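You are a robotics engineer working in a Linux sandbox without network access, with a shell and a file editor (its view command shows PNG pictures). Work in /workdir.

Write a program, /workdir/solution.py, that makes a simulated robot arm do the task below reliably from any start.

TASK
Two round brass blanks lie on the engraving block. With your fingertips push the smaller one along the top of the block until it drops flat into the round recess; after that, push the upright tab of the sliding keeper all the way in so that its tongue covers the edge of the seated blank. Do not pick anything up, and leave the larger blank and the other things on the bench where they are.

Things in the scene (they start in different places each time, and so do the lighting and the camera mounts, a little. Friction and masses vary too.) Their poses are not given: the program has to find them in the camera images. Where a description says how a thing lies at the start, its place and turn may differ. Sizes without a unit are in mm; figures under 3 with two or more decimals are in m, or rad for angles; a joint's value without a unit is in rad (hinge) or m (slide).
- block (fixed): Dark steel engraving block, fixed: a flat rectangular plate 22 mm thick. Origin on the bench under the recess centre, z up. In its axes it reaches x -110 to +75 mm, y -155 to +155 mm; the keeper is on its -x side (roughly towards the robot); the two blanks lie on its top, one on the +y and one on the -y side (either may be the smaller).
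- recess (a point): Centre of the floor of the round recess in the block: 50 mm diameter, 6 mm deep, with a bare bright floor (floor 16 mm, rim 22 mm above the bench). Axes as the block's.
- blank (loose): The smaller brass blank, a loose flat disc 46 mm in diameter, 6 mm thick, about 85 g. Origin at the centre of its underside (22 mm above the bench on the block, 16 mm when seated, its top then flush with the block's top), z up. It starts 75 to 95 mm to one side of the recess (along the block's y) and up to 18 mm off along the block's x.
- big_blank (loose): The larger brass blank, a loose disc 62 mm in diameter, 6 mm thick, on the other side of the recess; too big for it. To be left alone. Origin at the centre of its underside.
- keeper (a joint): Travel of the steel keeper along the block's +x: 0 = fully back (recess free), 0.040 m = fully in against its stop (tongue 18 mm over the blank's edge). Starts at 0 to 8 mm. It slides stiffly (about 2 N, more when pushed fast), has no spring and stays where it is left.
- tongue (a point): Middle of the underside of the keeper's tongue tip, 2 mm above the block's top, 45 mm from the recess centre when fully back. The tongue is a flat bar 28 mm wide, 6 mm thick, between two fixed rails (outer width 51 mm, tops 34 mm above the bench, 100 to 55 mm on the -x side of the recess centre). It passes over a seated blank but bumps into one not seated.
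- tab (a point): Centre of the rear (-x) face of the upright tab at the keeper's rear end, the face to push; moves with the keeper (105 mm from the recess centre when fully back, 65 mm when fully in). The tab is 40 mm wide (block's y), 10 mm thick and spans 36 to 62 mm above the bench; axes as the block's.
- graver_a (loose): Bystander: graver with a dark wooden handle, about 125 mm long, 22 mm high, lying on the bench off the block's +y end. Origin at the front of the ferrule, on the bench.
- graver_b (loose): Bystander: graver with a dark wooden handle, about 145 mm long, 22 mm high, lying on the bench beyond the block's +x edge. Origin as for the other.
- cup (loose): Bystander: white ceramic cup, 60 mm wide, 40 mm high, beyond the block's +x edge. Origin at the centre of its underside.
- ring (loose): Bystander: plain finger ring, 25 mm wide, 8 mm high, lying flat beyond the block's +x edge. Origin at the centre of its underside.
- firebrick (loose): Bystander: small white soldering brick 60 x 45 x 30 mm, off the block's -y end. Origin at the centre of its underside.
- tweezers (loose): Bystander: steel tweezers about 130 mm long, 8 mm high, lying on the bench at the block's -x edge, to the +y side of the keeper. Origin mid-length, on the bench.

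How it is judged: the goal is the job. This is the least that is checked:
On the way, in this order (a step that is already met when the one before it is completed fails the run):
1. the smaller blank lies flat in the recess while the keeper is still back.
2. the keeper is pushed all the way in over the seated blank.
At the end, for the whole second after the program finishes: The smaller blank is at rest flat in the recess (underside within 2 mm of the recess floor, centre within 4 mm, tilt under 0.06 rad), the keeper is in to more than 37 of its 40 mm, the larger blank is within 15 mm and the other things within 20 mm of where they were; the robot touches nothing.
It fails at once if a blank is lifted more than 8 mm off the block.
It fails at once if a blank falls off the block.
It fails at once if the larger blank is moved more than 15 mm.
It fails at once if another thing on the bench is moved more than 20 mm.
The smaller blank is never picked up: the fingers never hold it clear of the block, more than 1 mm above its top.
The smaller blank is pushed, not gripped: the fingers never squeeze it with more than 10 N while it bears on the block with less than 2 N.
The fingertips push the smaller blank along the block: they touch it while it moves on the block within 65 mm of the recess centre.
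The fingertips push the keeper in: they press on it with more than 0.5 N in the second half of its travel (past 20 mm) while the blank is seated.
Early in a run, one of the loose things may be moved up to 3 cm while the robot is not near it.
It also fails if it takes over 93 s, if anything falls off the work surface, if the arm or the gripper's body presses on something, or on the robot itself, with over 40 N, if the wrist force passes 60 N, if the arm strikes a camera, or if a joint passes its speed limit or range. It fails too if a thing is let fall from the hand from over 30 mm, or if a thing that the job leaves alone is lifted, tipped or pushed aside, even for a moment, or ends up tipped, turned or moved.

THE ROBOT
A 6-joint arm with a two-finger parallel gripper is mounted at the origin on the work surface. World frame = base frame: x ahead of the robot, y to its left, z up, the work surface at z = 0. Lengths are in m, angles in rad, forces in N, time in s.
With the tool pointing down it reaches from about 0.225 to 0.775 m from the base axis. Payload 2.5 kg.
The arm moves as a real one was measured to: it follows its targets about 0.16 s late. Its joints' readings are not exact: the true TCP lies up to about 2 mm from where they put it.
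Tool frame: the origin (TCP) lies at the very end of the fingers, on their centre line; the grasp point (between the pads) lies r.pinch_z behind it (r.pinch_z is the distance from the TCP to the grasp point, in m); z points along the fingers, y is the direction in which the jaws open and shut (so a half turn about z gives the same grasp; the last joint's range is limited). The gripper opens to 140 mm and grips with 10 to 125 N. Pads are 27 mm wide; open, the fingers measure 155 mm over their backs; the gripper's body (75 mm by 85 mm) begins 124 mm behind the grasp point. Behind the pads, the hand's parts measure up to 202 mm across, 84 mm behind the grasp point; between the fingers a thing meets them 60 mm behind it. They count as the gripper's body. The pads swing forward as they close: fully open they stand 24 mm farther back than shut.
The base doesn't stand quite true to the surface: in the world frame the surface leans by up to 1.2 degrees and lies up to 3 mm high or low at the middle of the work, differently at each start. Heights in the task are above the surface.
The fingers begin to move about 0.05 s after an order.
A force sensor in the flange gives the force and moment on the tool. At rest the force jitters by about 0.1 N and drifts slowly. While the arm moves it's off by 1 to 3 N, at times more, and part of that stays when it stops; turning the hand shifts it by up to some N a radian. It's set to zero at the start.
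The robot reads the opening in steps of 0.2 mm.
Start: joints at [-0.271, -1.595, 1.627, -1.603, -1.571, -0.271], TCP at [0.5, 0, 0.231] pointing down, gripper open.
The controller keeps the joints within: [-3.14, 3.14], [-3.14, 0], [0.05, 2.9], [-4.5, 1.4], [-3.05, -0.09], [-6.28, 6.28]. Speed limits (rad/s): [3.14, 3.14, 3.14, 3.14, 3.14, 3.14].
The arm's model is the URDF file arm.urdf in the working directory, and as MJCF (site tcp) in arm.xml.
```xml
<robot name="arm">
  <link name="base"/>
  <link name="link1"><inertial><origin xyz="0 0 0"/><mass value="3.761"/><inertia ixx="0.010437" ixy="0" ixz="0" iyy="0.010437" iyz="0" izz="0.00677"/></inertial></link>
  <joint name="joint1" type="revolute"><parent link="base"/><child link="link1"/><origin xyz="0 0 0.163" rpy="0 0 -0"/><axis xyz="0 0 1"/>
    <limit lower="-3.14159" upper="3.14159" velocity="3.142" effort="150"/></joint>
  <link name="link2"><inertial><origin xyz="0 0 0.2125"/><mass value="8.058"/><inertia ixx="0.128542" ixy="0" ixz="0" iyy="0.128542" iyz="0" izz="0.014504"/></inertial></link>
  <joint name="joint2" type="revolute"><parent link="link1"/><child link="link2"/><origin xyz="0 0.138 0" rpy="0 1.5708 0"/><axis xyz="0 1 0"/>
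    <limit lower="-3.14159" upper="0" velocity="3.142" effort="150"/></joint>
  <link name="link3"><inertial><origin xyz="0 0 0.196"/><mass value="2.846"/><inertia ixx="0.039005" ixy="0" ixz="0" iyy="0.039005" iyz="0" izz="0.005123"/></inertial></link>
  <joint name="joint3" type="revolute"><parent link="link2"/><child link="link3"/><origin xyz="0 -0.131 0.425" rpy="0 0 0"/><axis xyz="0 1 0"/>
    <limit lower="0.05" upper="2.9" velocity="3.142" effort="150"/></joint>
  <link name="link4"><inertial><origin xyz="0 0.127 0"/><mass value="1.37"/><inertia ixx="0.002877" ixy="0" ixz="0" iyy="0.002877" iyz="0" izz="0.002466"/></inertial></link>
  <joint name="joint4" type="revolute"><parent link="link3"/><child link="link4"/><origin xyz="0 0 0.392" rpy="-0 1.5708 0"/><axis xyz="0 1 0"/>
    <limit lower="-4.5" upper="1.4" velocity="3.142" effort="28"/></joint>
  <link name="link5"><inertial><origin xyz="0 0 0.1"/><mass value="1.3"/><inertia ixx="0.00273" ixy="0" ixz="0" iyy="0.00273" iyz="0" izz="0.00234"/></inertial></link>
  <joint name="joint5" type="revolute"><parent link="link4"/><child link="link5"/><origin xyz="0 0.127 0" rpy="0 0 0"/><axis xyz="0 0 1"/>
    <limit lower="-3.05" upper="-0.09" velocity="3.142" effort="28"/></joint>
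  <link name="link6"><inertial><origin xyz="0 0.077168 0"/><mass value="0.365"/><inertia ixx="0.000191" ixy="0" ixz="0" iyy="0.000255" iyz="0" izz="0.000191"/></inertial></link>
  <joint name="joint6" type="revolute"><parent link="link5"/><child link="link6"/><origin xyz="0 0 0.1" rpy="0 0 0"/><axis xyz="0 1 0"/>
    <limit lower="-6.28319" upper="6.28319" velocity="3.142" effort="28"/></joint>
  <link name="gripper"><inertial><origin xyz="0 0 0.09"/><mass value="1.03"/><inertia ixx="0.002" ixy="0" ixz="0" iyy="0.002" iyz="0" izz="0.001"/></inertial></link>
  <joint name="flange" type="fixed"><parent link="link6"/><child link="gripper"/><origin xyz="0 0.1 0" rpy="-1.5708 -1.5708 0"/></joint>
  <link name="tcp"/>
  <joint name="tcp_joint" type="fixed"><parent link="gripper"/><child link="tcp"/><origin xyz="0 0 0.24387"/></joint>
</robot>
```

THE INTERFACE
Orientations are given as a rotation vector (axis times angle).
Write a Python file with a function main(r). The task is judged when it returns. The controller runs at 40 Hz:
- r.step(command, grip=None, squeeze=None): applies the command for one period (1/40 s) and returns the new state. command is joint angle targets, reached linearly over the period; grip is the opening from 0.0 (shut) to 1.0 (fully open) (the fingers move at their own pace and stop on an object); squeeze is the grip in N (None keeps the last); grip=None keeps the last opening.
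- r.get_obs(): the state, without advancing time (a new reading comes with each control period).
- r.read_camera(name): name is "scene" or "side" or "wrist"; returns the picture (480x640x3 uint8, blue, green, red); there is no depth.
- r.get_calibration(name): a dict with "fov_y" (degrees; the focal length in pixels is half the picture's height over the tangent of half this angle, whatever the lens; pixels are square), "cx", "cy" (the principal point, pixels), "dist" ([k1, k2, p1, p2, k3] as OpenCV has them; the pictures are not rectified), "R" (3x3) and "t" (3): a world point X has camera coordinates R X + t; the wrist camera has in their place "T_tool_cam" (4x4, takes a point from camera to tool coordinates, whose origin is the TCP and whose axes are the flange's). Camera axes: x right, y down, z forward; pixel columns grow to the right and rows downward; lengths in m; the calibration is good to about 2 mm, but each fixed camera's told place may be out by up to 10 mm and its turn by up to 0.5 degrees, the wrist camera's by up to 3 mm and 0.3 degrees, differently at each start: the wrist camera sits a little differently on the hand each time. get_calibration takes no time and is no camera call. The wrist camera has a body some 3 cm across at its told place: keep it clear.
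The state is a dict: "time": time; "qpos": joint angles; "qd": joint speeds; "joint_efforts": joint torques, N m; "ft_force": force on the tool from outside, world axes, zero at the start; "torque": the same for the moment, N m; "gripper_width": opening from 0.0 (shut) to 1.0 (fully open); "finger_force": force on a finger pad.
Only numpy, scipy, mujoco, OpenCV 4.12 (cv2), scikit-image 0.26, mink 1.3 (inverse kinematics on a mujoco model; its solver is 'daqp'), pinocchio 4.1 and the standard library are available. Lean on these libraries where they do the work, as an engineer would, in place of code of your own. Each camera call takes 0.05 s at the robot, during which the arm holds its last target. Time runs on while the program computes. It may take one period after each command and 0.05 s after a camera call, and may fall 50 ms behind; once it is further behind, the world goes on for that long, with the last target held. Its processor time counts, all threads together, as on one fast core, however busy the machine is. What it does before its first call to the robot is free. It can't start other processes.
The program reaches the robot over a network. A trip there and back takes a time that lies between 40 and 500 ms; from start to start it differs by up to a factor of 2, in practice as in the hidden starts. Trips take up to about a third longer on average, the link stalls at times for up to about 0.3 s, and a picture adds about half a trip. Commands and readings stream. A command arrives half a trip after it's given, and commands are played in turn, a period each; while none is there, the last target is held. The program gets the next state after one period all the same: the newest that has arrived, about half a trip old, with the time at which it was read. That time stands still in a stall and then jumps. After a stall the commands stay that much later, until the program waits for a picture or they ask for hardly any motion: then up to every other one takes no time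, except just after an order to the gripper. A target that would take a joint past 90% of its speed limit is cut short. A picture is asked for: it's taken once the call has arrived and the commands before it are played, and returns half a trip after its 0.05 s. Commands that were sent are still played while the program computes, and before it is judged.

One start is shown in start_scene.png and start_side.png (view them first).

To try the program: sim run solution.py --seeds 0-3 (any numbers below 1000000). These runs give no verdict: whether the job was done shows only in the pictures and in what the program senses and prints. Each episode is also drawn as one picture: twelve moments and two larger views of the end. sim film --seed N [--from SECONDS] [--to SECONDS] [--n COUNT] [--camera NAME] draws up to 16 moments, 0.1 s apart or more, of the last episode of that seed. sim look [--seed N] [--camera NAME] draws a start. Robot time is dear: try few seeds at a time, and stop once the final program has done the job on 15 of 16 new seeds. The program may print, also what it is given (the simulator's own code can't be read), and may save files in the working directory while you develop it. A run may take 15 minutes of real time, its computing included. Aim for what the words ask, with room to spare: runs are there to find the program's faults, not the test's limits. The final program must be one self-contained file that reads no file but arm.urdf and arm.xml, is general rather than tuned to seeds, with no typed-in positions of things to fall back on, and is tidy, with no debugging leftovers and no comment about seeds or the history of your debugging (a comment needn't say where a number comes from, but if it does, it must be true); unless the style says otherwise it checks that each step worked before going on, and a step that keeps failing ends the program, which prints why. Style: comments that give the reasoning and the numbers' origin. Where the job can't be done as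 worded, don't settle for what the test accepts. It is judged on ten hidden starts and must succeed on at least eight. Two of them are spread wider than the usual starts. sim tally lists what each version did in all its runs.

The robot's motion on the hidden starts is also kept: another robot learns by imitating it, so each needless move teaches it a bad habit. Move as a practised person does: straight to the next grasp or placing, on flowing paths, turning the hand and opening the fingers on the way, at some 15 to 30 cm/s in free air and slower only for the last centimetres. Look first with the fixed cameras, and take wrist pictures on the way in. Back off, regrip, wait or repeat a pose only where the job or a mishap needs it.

```bash
cd /workdir; ls -la; cat arm.xml; sim --help
```

View /workdir/start_scene.png

View /workdir/start_side.png

```text
total 892
drwxr-xr-x  3 agent agent   4096 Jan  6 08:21 .
drwxr-xr-x 23 root  root    4096 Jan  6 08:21 ..
-rw-r--r--  1 agent agent   2854 Jan  1  1970 arm.urdf
-rw-r--r--  1 agent agent   1910 Jan  1  1970 arm.xml
drwxr-xr-x  2 agent agent   4096 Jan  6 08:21 pics
-rw-r--r--  1 agent agent 402461 Jan  1  1970 start_scene.png
-rw-r--r--  1 agent agent 485536 Jan  1  1970 start_side.png
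<mujoco model="arm">
  <compiler angle="radian" eulerseq="XYZ"/>
  <worldbody>
    <body name="link1" pos="0 0 0.163" euler="0 0 -0">
      <joint name="joint1" axis="0 0 1" range="-3.14159 3.14159" armature="2.92"/>
      <inertial pos="0 0 0" mass="3.761" fullinertia="0.010437 0.010437 0.00677 0 0 0"/>
      <body name="link2" pos="0 0.138 0" euler="0 1.5708 0">
        <joint name="joint2" axis="0 1 0" range="-3.14159 0" armature="2.93"/>
        <inertial pos="0 0 0.2125" mass="8.058" fullinertia="0.128542 0.128542 0.014504 0 0 0"/>
        <body name="link3" pos="0 -0.131 0.425" euler="0 0 0">
          <joint name="joint3" axis="0 1 0" range="0.05 2.9" armature="2.59"/>
          <inertial pos="0 0 0.196" mass="2.846" fullinertia="0.039005 0.039005 0.005123 0 0 0"/>
          <body name="link4" pos="0 0 0.392" euler="-0 1.5708 0">
            <joint name="joint4" axis="0 1 0" range="-4.5 1.4" armature="0.304"/>
            <inertial pos="0 0.127 0" mass="1.37" fullinertia="0.002877 0.002877 0.002466 0 0 0"/>
            <body name="link5" pos="0 0.127 0" euler="0 0 0">
              <joint name="joint5" axis="0 0 1" range="-3.05 -0.09" armature="0.299"/>
              <inertial pos="0 0 0.1" mass="1.3" fullinertia="0.00273 0.00273 0.00234 0 0 0"/>
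              <body name="link6" pos="0 0 0.1" euler="0 0 0">
                <joint name="joint6" axis="0 1 0" range="-6.28319 6.28319" armature="0.292"/>
                <inertial pos="0 0.077168 0" mass="0.365" fullinertia="0.000191 0.000255 0.000191 0 0 0"/>
                <body name="gripper" pos="0 0.1 0" euler="-1.5708 -1.5708 0">
                  <inertial pos="0 0 0.090" mass="1.03" diaginertia="0.002 0.002 0.001"/>
                  <site name="tcp" pos="0 0 0.24387"/>
                </body>
              </body>
            </body>
          </body>
        </body>
      </body>
    </body>
  </worldbody>
</mujoco>usage: sim [-h] {run,look,film,tally} ...

positional arguments:
  {run,look,film,tally}

options:
  -h, --help            show this help message and exit
```

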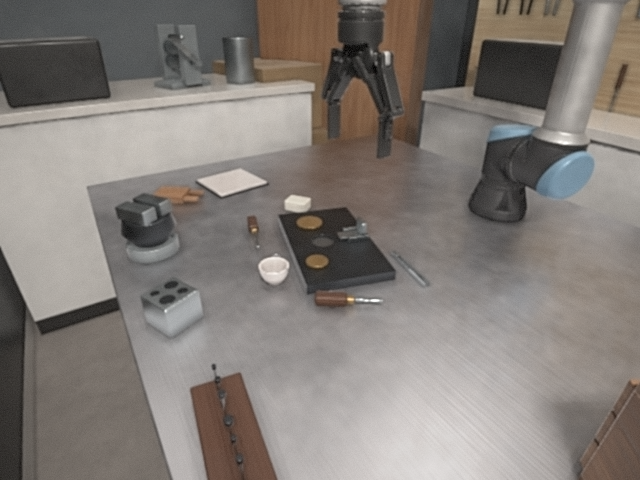

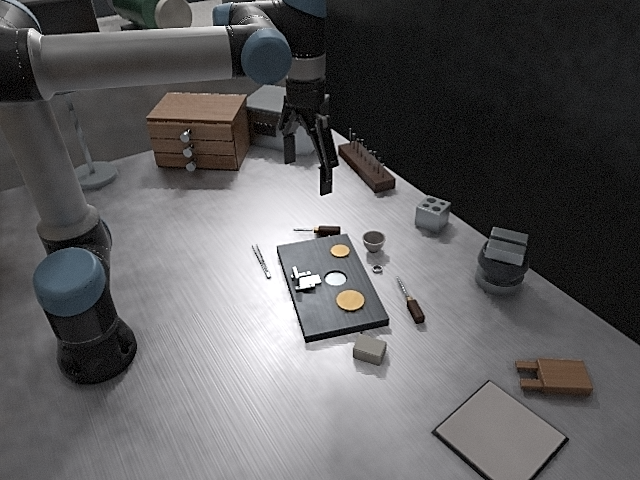

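```bash
cd /workdir; for c in run look film tally; do sim $c --help; done; ls pics; nproc; python3 -c "import cv2,mujoco,mink;print(cv2.__version__, mujoco.__version__)"; sim look --seed 0 --camera wrist
```

```text
usage: sim run [-h] [--seeds SEEDS] [--film] program

positional arguments:
  program

options:
  -h, --help     show this help message and exit
  --seeds SEEDS
  --film
usage: sim look [-h] [--seed SEED] [--camera CAMERA]

options:
  -h, --help       show this help message and exit
  --seed SEED
  --camera CAMERA
usage: sim film [-h] [--seed SEED] [--from START] [--to STOP] [--n N]
                [--camera CAMERA]

options:
  -h, --help       show this help message and exit
  --seed SEED
  --from START
  --to STOP
  --n N
  --camera CAMERA
usage: sim tally [-h] [program]

positional arguments:
  program

options:
  -h, --help  show this help message and exit
4
4.12.0 3.10.0
picture: /workdir/pics/look_1.png
```

View /workdir/pics/look_1.png

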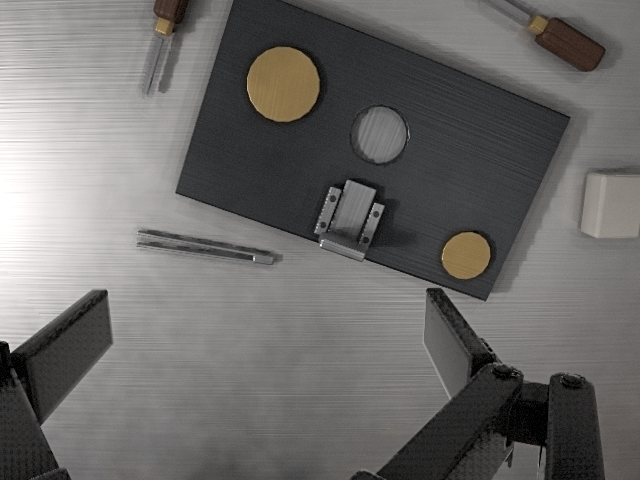

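```bash
cd /workdir; mkdir -p data; cat > probe.py <<'EOF'
import numpy as np, cv2, pickle, time, os
def main(r):
    d={'obs':r.get_obs(),'cal':{},'img':{}}
    print(dir(r), r.pinch_z)
    for n in ('scene','side','wrist'):
        d['cal'][n]=r.get_calibration(n)
        d['img'][n]=r.read_camera(n)
        print(n, r.get_obs()['time'])
    print(d['obs'], d['cal'])
    q=np.array(d['obs']['qpos'])
    for i in range(80):
        s=r.step(q,grip=0.0)
        if i%8==0: print(s['time'],s['gripper_width'],s['ft_force'])
    d['img']['wrist2']=r.read_camera('wrist')
    d['img']['scene2']=r.read_camera('scene')
    d['img']['side2']=r.read_camera('side')
    k=len(os.listdir('data'))
    pickle.dump(d,open('data/p%d_%d.pkl'%(k,int(abs(d['cal']['scene']['t'][0])*1e5)),'wb'))
EOF
sim run probe.py --seeds 0-2; ls data pics
```

```text
seed 0: ran (7.12 s)
  peaks (forces smoothed over 0.04 s; joint_speed as a share of its limit): {'wrist_N': 0.32, 'joint_speed': 0.0}
  printed:
    ['MotionError', '__class__', '__delattr__', '__dict__', '__dir__', '__doc__', '__eq__', '__format__', '__ge__', '__getattribute__', '__getstate__', '__gt__', '__hash__', '__init__', '__init_subclass__', '__le__', '__lt__', '__module__', '__ne__', '__new__', '__reduce__', '__reduce_ex__', '__repr__', '__setattr__', '__sizeof__', '__str__', '__subclasshook__', '__weakref__', 'get_calibration', 'get_obs', 'pinch_z', 'read_camera', 'step'] 0.0188
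    scene 0.4417
    side 1.05
    wrist 1.6833
    {'time': 0.0, 'qpos': array([-0.271296, -1.5945  ,  1.6272  , -1.6035  , -1.5708  , -0.271308]), 'qd': array([ 1.21158370e-03, -7.62692759e-04, -2.43669164e-03, -1.14337723e-03,
           -2.14507637e-03, -7.16488867e-05]), 'joint_efforts': array([-2.56606318e-01, -2.22558754e+01, -2.37101573e+01, -2.69919968e+00,
           -2.59300484e-02,  1.99339106e-02]), 'ft_force': array([0., 0., 0.]), 'torque': array([-7.60673173e-05, -1.07029146e-03,  6.47430433e-04]), 'finger_force': 0.0, 'gripper_width': 1.0003499999999999} {'scene': {'fov_y': 63.40019044228862, 'cx': 320.19441733189495, 'cy': 235.61381289480272, 'dist': array([-0.04307211,  0.        ,  0.        ,  0.        ,  0.        ]), 'R': array([[-0.83217712,  0.55421697,  0.01802208],
           [ 0.29712089,  0.47310809, -0.82939009],
           [-0.46818845, -0.68484472, -0.55837916]]), 't': array([ 0.46165986, -0.12175235,  1.11284742])}, 'side': {'fov_y': 48.67774973421656, 'cx': 327.18683917201906, 'cy': 243.69884798051152, 'dist': array([-0.01780816,  0.        ,  0.        ,  0.        ,  0.        ]), 'R': array([[ 0.83249435, -0.55402438, -0.00318385],
           [-0.33450072, -0.49803357, -0.80004489],
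           [ 0.44165871,  0.66709786, -0.59993169]]), 't': array([-0.48215136,  0.23388304,  1.06384512])}, 'wrist': {'fov_y': 52.97987006090701, 'cx': 314.98467529081466, 'cy': 242.5770180540748, 'dist': array([-0.06232939,  0.        ,  0.        ,  0.        ,  0.        ]), 'T_tool_cam': array([[ 3.62123311e-04, -9.68809405e-01, -2.47806792e-01,
             8.30078007e-02],
           [ 9.99999933e-01,  3.40086918e-04,  1.31731184e-04,
             2.20426052e-02],
           [-4.33465618e-05, -2.47806823e-01,  9.68809463e-01,
            -2.23403098e-01],
           [ 0.00000000e+00,  0.00000000e+00,  0.00000000e+00,
             1.00000000e+00]])}}
    1.7 1.0003499999999999 [ 0.22730333 -0.17723368 -0.09996295]
    1.9167 1.0003499999999999 [ 0.14868016 -0.17975699  0.10353321]
    2.125 1.0003499999999999 [-0.04262785 -0.06074127 -0.12452108]
    2.3167 0.6912 [ 0.20736209  0.06422838 -0.47546036]
    2.525 0.31995 [ 0.01432279 -0.04678827 -0.13108254]
    2.6833 0.03645 [ 0.02214964 -0.11949922 -0.06308601]
    2.9 0.0 [ 0.35741328 -0.06640763 -0.13127716]
    3.1083 0.0 [0.25470628 0.45108936 0.06931675]
    3.3167 0.0 [ 0.09160201 -0.06709605 -0.17243411]
    3.525 0.0 [ 0.36403807  0.04243462 -0.34211308]
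seed 1: ran (6.67 s)
  peaks (forces smoothed over 0.04 s; joint_speed as a share of its limit): {'wrist_N': 0.31, 'joint_speed': 0.0}
  printed:
    ['MotionError', '__class__', '__delattr__', '__dict__', '__dir__', '__doc__', '__eq__', '__format__', '__ge__', '__getattribute__', '__getstate__', '__gt__', '__hash__', '__init__', '__init_subclass__', '__le__', '__lt__', '__module__', '__ne__', '__new__', '__reduce__', '__reduce_ex__', '__repr__', '__setattr__', '__sizeof__', '__str__', '__subclasshook__', '__weakref__', 'get_calibration', 'get_obs', 'pinch_z', 'read_camera', 'step'] 0.0188
    scene 0.3917
    side 0.95
    wrist 1.4667
    {'time': 0.0, 'qpos': array([-0.271296, -1.5945  ,  1.6272  , -1.6035  , -1.5708  , -0.271296]), 'qd': array([-3.59929913e-04,  5.34658410e-04, -1.61477848e-03, -5.26470635e-05,
            3.33652191e-03,  1.85476143e-03]), 'joint_efforts': array([ -0.08510089, -21.78729637, -23.71490597,  -2.71535028,
             0.0598523 ,   0.04643333]), 'ft_force': array([0., 0., 0.]), 'torque': array([0.01240529, 0.00826971, 0.00467445]), 'finger_force': 0.0, 'gripper_width': 1.0003499999999999} {'scene': {'fov_y': 63.40019044228862, 'cx': 320.19441733189495, 'cy': 235.61381289480272, 'dist': array([-0.04307211,  0.        ,  0.        ,  0.        ,  0.        ]), 'R': array([[-0.81642445,  0.57710707,  0.01996356],
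           [ 0.29059605,  0.44048552, -0.84942713],
           [-0.49900405, -0.68769175, -0.52732818]]), 't': array([ 0.45193454, -0.13358485,  1.09316789])}, 'side': {'fov_y': 48.67774973421656, 'cx': 327.18683917201906, 'cy': 243.69884798051152, 'dist': array([-0.01780816,  0.        ,  0.        ,  0.        ,  0.        ]), 'R': array([[ 0.81845814, -0.57346543, -0.03554835],
           [-0.3814891 , -0.49611828, -0.77995687],
           [ 0.42964211,  0.65192336, -0.62482285]]), 't': array([-0.46819126,  0.26106831,  1.06959328])}, 'wrist': {'fov_y': 52.97987006090701, 'cx': 314.98467529081466, 'cy': 242.5770180540748, 'dist': array([-0.06232939,  0.        ,  0.        ,  0.        ,  0.        ]), 'T_tool_cam': array([[ 3.62123311e-04, -9.68809405e-01, -2.47806792e-01,
             8.30079426e-02],
           [ 9.99999933e-01,  3.40086918e-04,  1.31731184e-04,
             2.20412134e-02],
           [-4.33465618e-05, -2.47806823e-01,  9.68809463e-01,
            -2.23404293e-01],
           [ 0.00000000e+00,  0.00000000e+00,  0.00000000e+00,
             1.00000000e+00]])}}
    1.525 1.0003499999999999 [ 0.16361332 -0.00983664  0.01289049]
    1.725 1.0003499999999999 [-0.04723684 -0.07438667  0.00670868]
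    1.8833 1.0003499999999999 [-0.26247622  0.07079691  0.11906263]
    2.1167 0.64665 [ 0.01508397  0.0445581  -0.16720746]
    2.325 0.2754 [ 0.00697049 -0.0517831   0.00414935]
    2.5083 0.00135 [-0.1980112   0.31191518  0.081421  ]
    2.7333 0.0 [-0.30975856  0.21059049 -0.05115502]
    2.9167 0.0 [0.11202193 0.35679545 0.25088319]
    3.1333 0.0 [-0.44342044  0.06269261  0.56710768]
    3.325 0.0 [-0.11097599  0.16737733  0.27357055]
seed 2: ran (7.54 s)
  peaks (forces smoothed over 0.04 s; joint_speed as a share of its limit): {'wrist_N': 0.31, 'joint_speed': 0.0}
  printed:
    ['MotionError', '__class__', '__delattr__', '__dict__', '__dir__', '__doc__', '__eq__', '__format__', '__ge__', '__getattribute__', '__getstate__', '__gt__', '__hash__', '__init__', '__init_subclass__', '__le__', '__lt__', '__module__', '__ne__', '__new__', '__reduce__', '__reduce_ex__', '__repr__', '__setattr__', '__sizeof__', '__str__', '__subclasshook__', '__weakref__', 'get_calibration', 'get_obs', 'pinch_z', 'read_camera', 'step'] 0.0188
    scene 0.4667
    side 1.175
    wrist 1.9083
    {'time': 0.0, 'qpos': array([-0.271296, -1.5945  ,  1.6272  , -1.6035  , -1.5708  , -0.271296]), 'qd': array([-0.00086571, -0.00114178,  0.00134412,  0.00136149,  0.00142817,
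           -0.00198711]), 'joint_efforts': array([ -0.29004721, -22.49284377, -23.70356117,  -2.69459744,
            -0.02848584,  -0.03585306]), 'ft_force': array([0., 0., 0.]), 'torque': array([-0.00019044,  0.00180222,  0.00135904]), 'finger_force': 0.0, 'gripper_width': 1.0003499999999999} {'scene': {'fov_y': 63.40019044228862, 'cx': 320.19441733189495, 'cy': 235.61381289480272, 'dist': array([-0.04307211,  0.        ,  0.        ,  0.        ,  0.        ]), 'R': array([[-0.82789412,  0.56066978, -0.01551526],
           [ 0.3168375 ,  0.44466353, -0.83778777],
           [-0.46282322, -0.69851538, -0.54577553]]), 't': array([ 0.47959447, -0.14407333,  1.11229509])}, 'side': {'fov_y': 48.67774973421656, 'cx': 327.18683917201906, 'cy': 243.69884798051152, 'dist': array([-0.01780816,  0.        ,  0.        ,  0.        ,  0.        ]), 'R': array([[ 0.81997251, -0.5723771 ,  0.00543441],
           [-0.34777077, -0.50570327, -0.78950598],
           [ 0.45464335,  0.64548327, -0.6137188 ]]), 't': array([-0.48988839,  0.24900202,  1.06627213])}, 'wrist': {'fov_y': 52.97987006090701, 'cx': 314.98467529081466, 'cy': 242.5770180540748, 'dist': array([-0.06232939,  0.        ,  0.        ,  0.        ,  0.        ]), 'T_tool_cam': array([[ 3.62123311e-04, -9.68809405e-01, -2.47806792e-01,
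             8.30058522e-02],
           [ 9.99999933e-01,  3.40086918e-04,  1.31731184e-04,
             2.20394793e-02],
           [-4.33465618e-05, -2.47806823e-01,  9.68809463e-01,
            -2.23405602e-01],
           [ 0.00000000e+00,  0.00000000e+00,  0.00000000e+00,
             1.00000000e+00]])}}
    1.9333 1.0003499999999999 [ 0.08905921 -0.17018262  0.21892246]
    2.1333 1.0003499999999999 [0.01921905 0.03033824 0.131635  ]
    2.3333 1.0003499999999999 [-0.16252244 -0.04498984  0.4105418 ]
    2.5083 0.81135 [ 0.1648492   0.12659948 -0.2865514 ]
    2.7167 0.43875000000000003 [ 0.00925034 -0.17917648 -0.34067288]
    2.9333 0.0513 [-0.01053626 -0.12790065 -0.2229966 ]
    3.1333 0.0 [-0.05933883  0.05947382 -0.05937639]
    3.3333 0.0 [-0.06945204  0.21017995  0.08572145]
    3.5167 0.0 [ 0.49854482  0.20127469 -0.05368718]
    3.725 0.0 [-0.10668638  0.06821675  0.39544798]
seed 0 drawn, picture: /workdir/pics/film_3_0.png
seed 1 drawn, picture: /workdir/pics/film_3_1.png
seed 2 drawn, picture: /workdir/pics/film_3_2.png
3 run
data:
p0_46165.pkl
p1_45193.pkl
p2_47959.pkl

pics:
film_3_0.png
film_3_1.png
film_3_2.png
look_1.png
```

```bash
cd /workdir; cat > mont.py <<'EOF'
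import pickle,glob,cv2,numpy as np
rows=[]
for f in sorted(glob.glob('data/p*.pkl')):
    d=pickle.load(open(f,'rb'))
    rows.append(np.hstack([d['img'][n] for n in('scene','side','wrist','wrist2')]))
cv2.imwrite('pics/m.png',np.vstack(rows))
EOF
python3 mont.py
```

View /workdir/pics/m.png

View /workdir/pics/film_3_0.png

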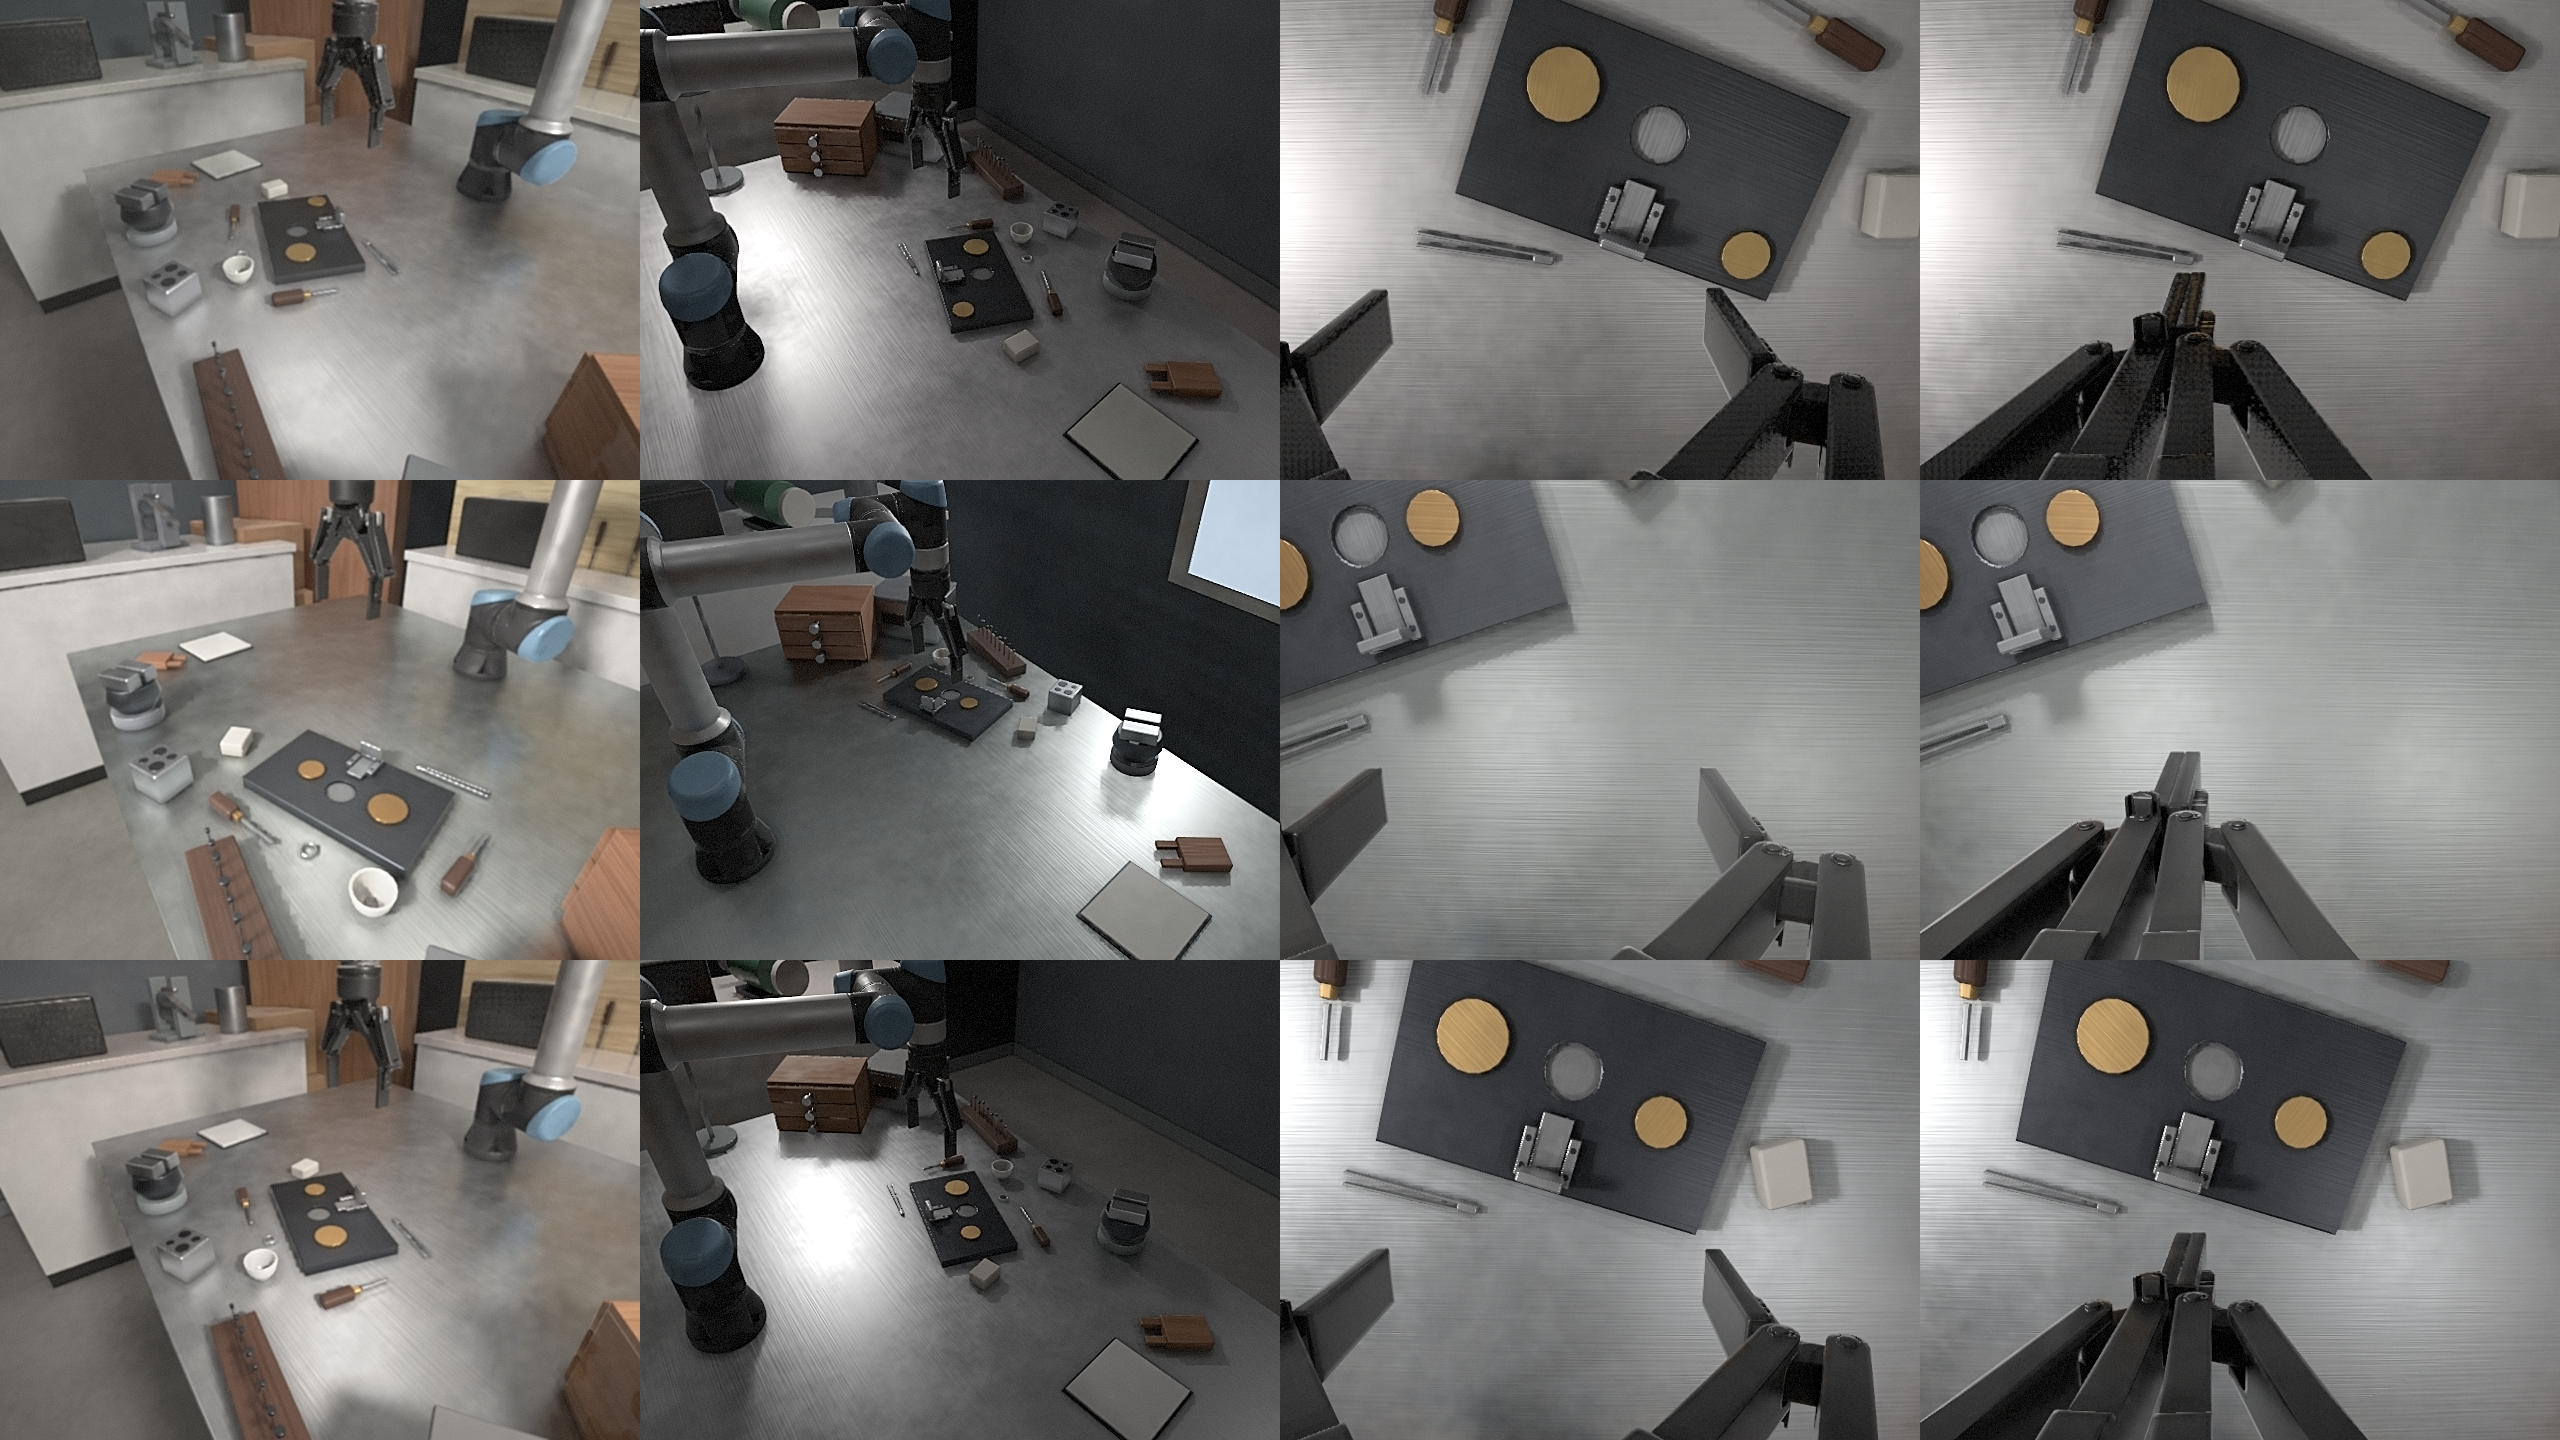

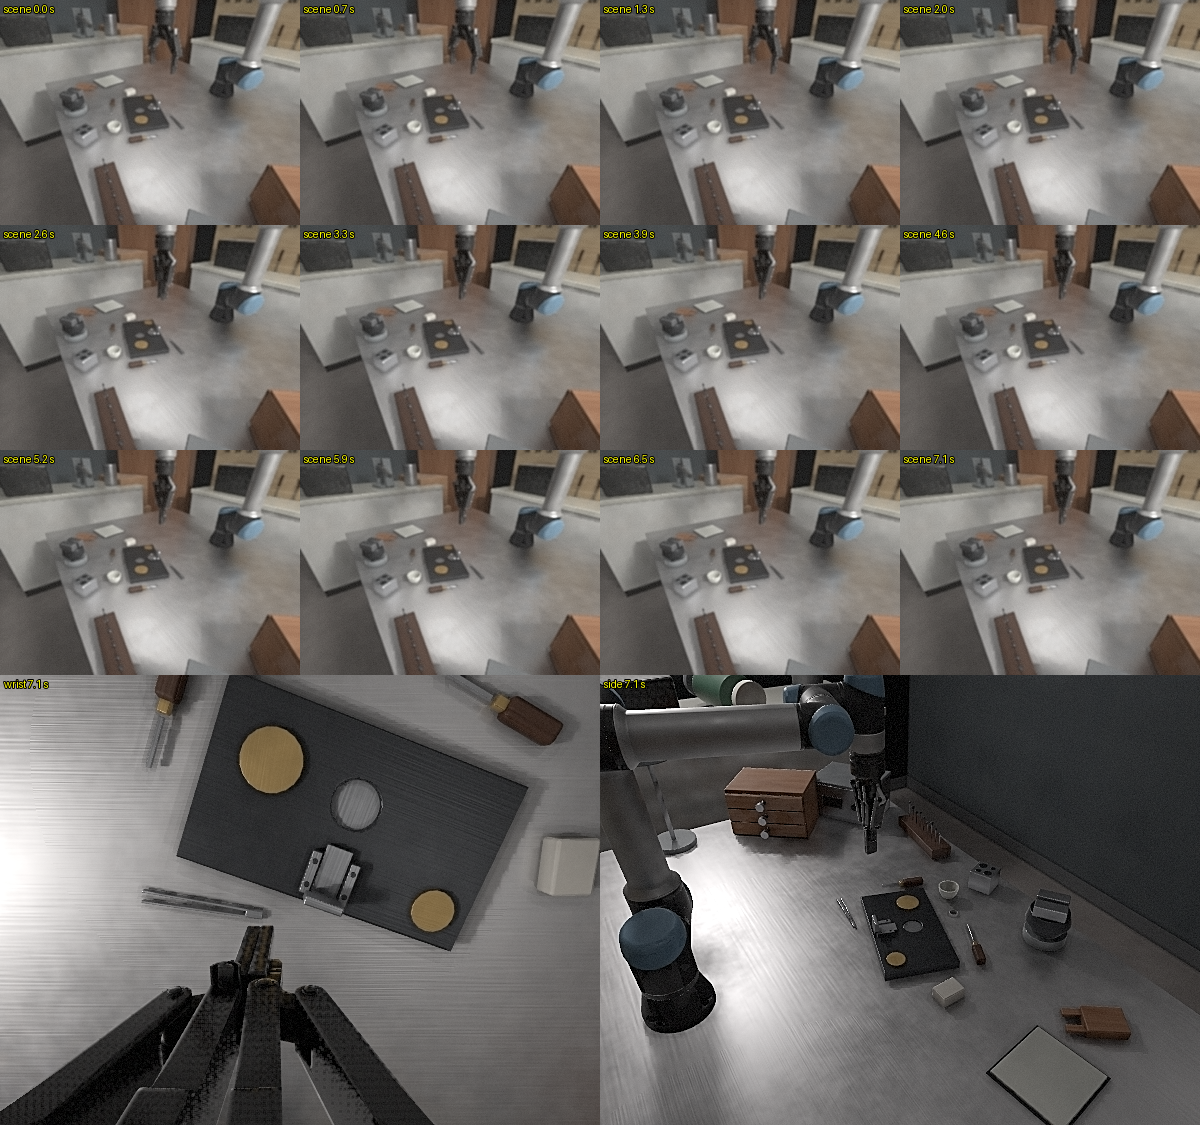

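```bash
cd /workdir; mkdir -p looks; time (for s in $(seq 3 32); do for c in side scene; do p=$(sim look --seed $s --camera $c | sed 's/picture: //'); mv $p looks/${c}_$s.png; done; done); python3 - <<'EOF'
import cv2,numpy as np
for c,(x0,y0) in (('side',(170,130)),('scene',(120,130))):
    ims=[]
    for s in range(3,33):
        im=cv2.imread(f'/workdir/looks/{c}_{s}.png')[y0:y0+300,x0:x0+360].copy()
        cv2.putText(im,str(s),(5,20),0,0.7,(0,255,255),2); ims.append(im)
    cv2.imwrite(f'/workdir/pics/m_{c}.png',np.vstack([np.hstack(ims[i:i+6]) for i in range(0,30,6)]))
EOF
```

```text

real	1m30.153s
user	0m2.155s
sys	0m0.660s
```

View /workdir/pics/m_side.png

View /workdir/pics/m_scene.png

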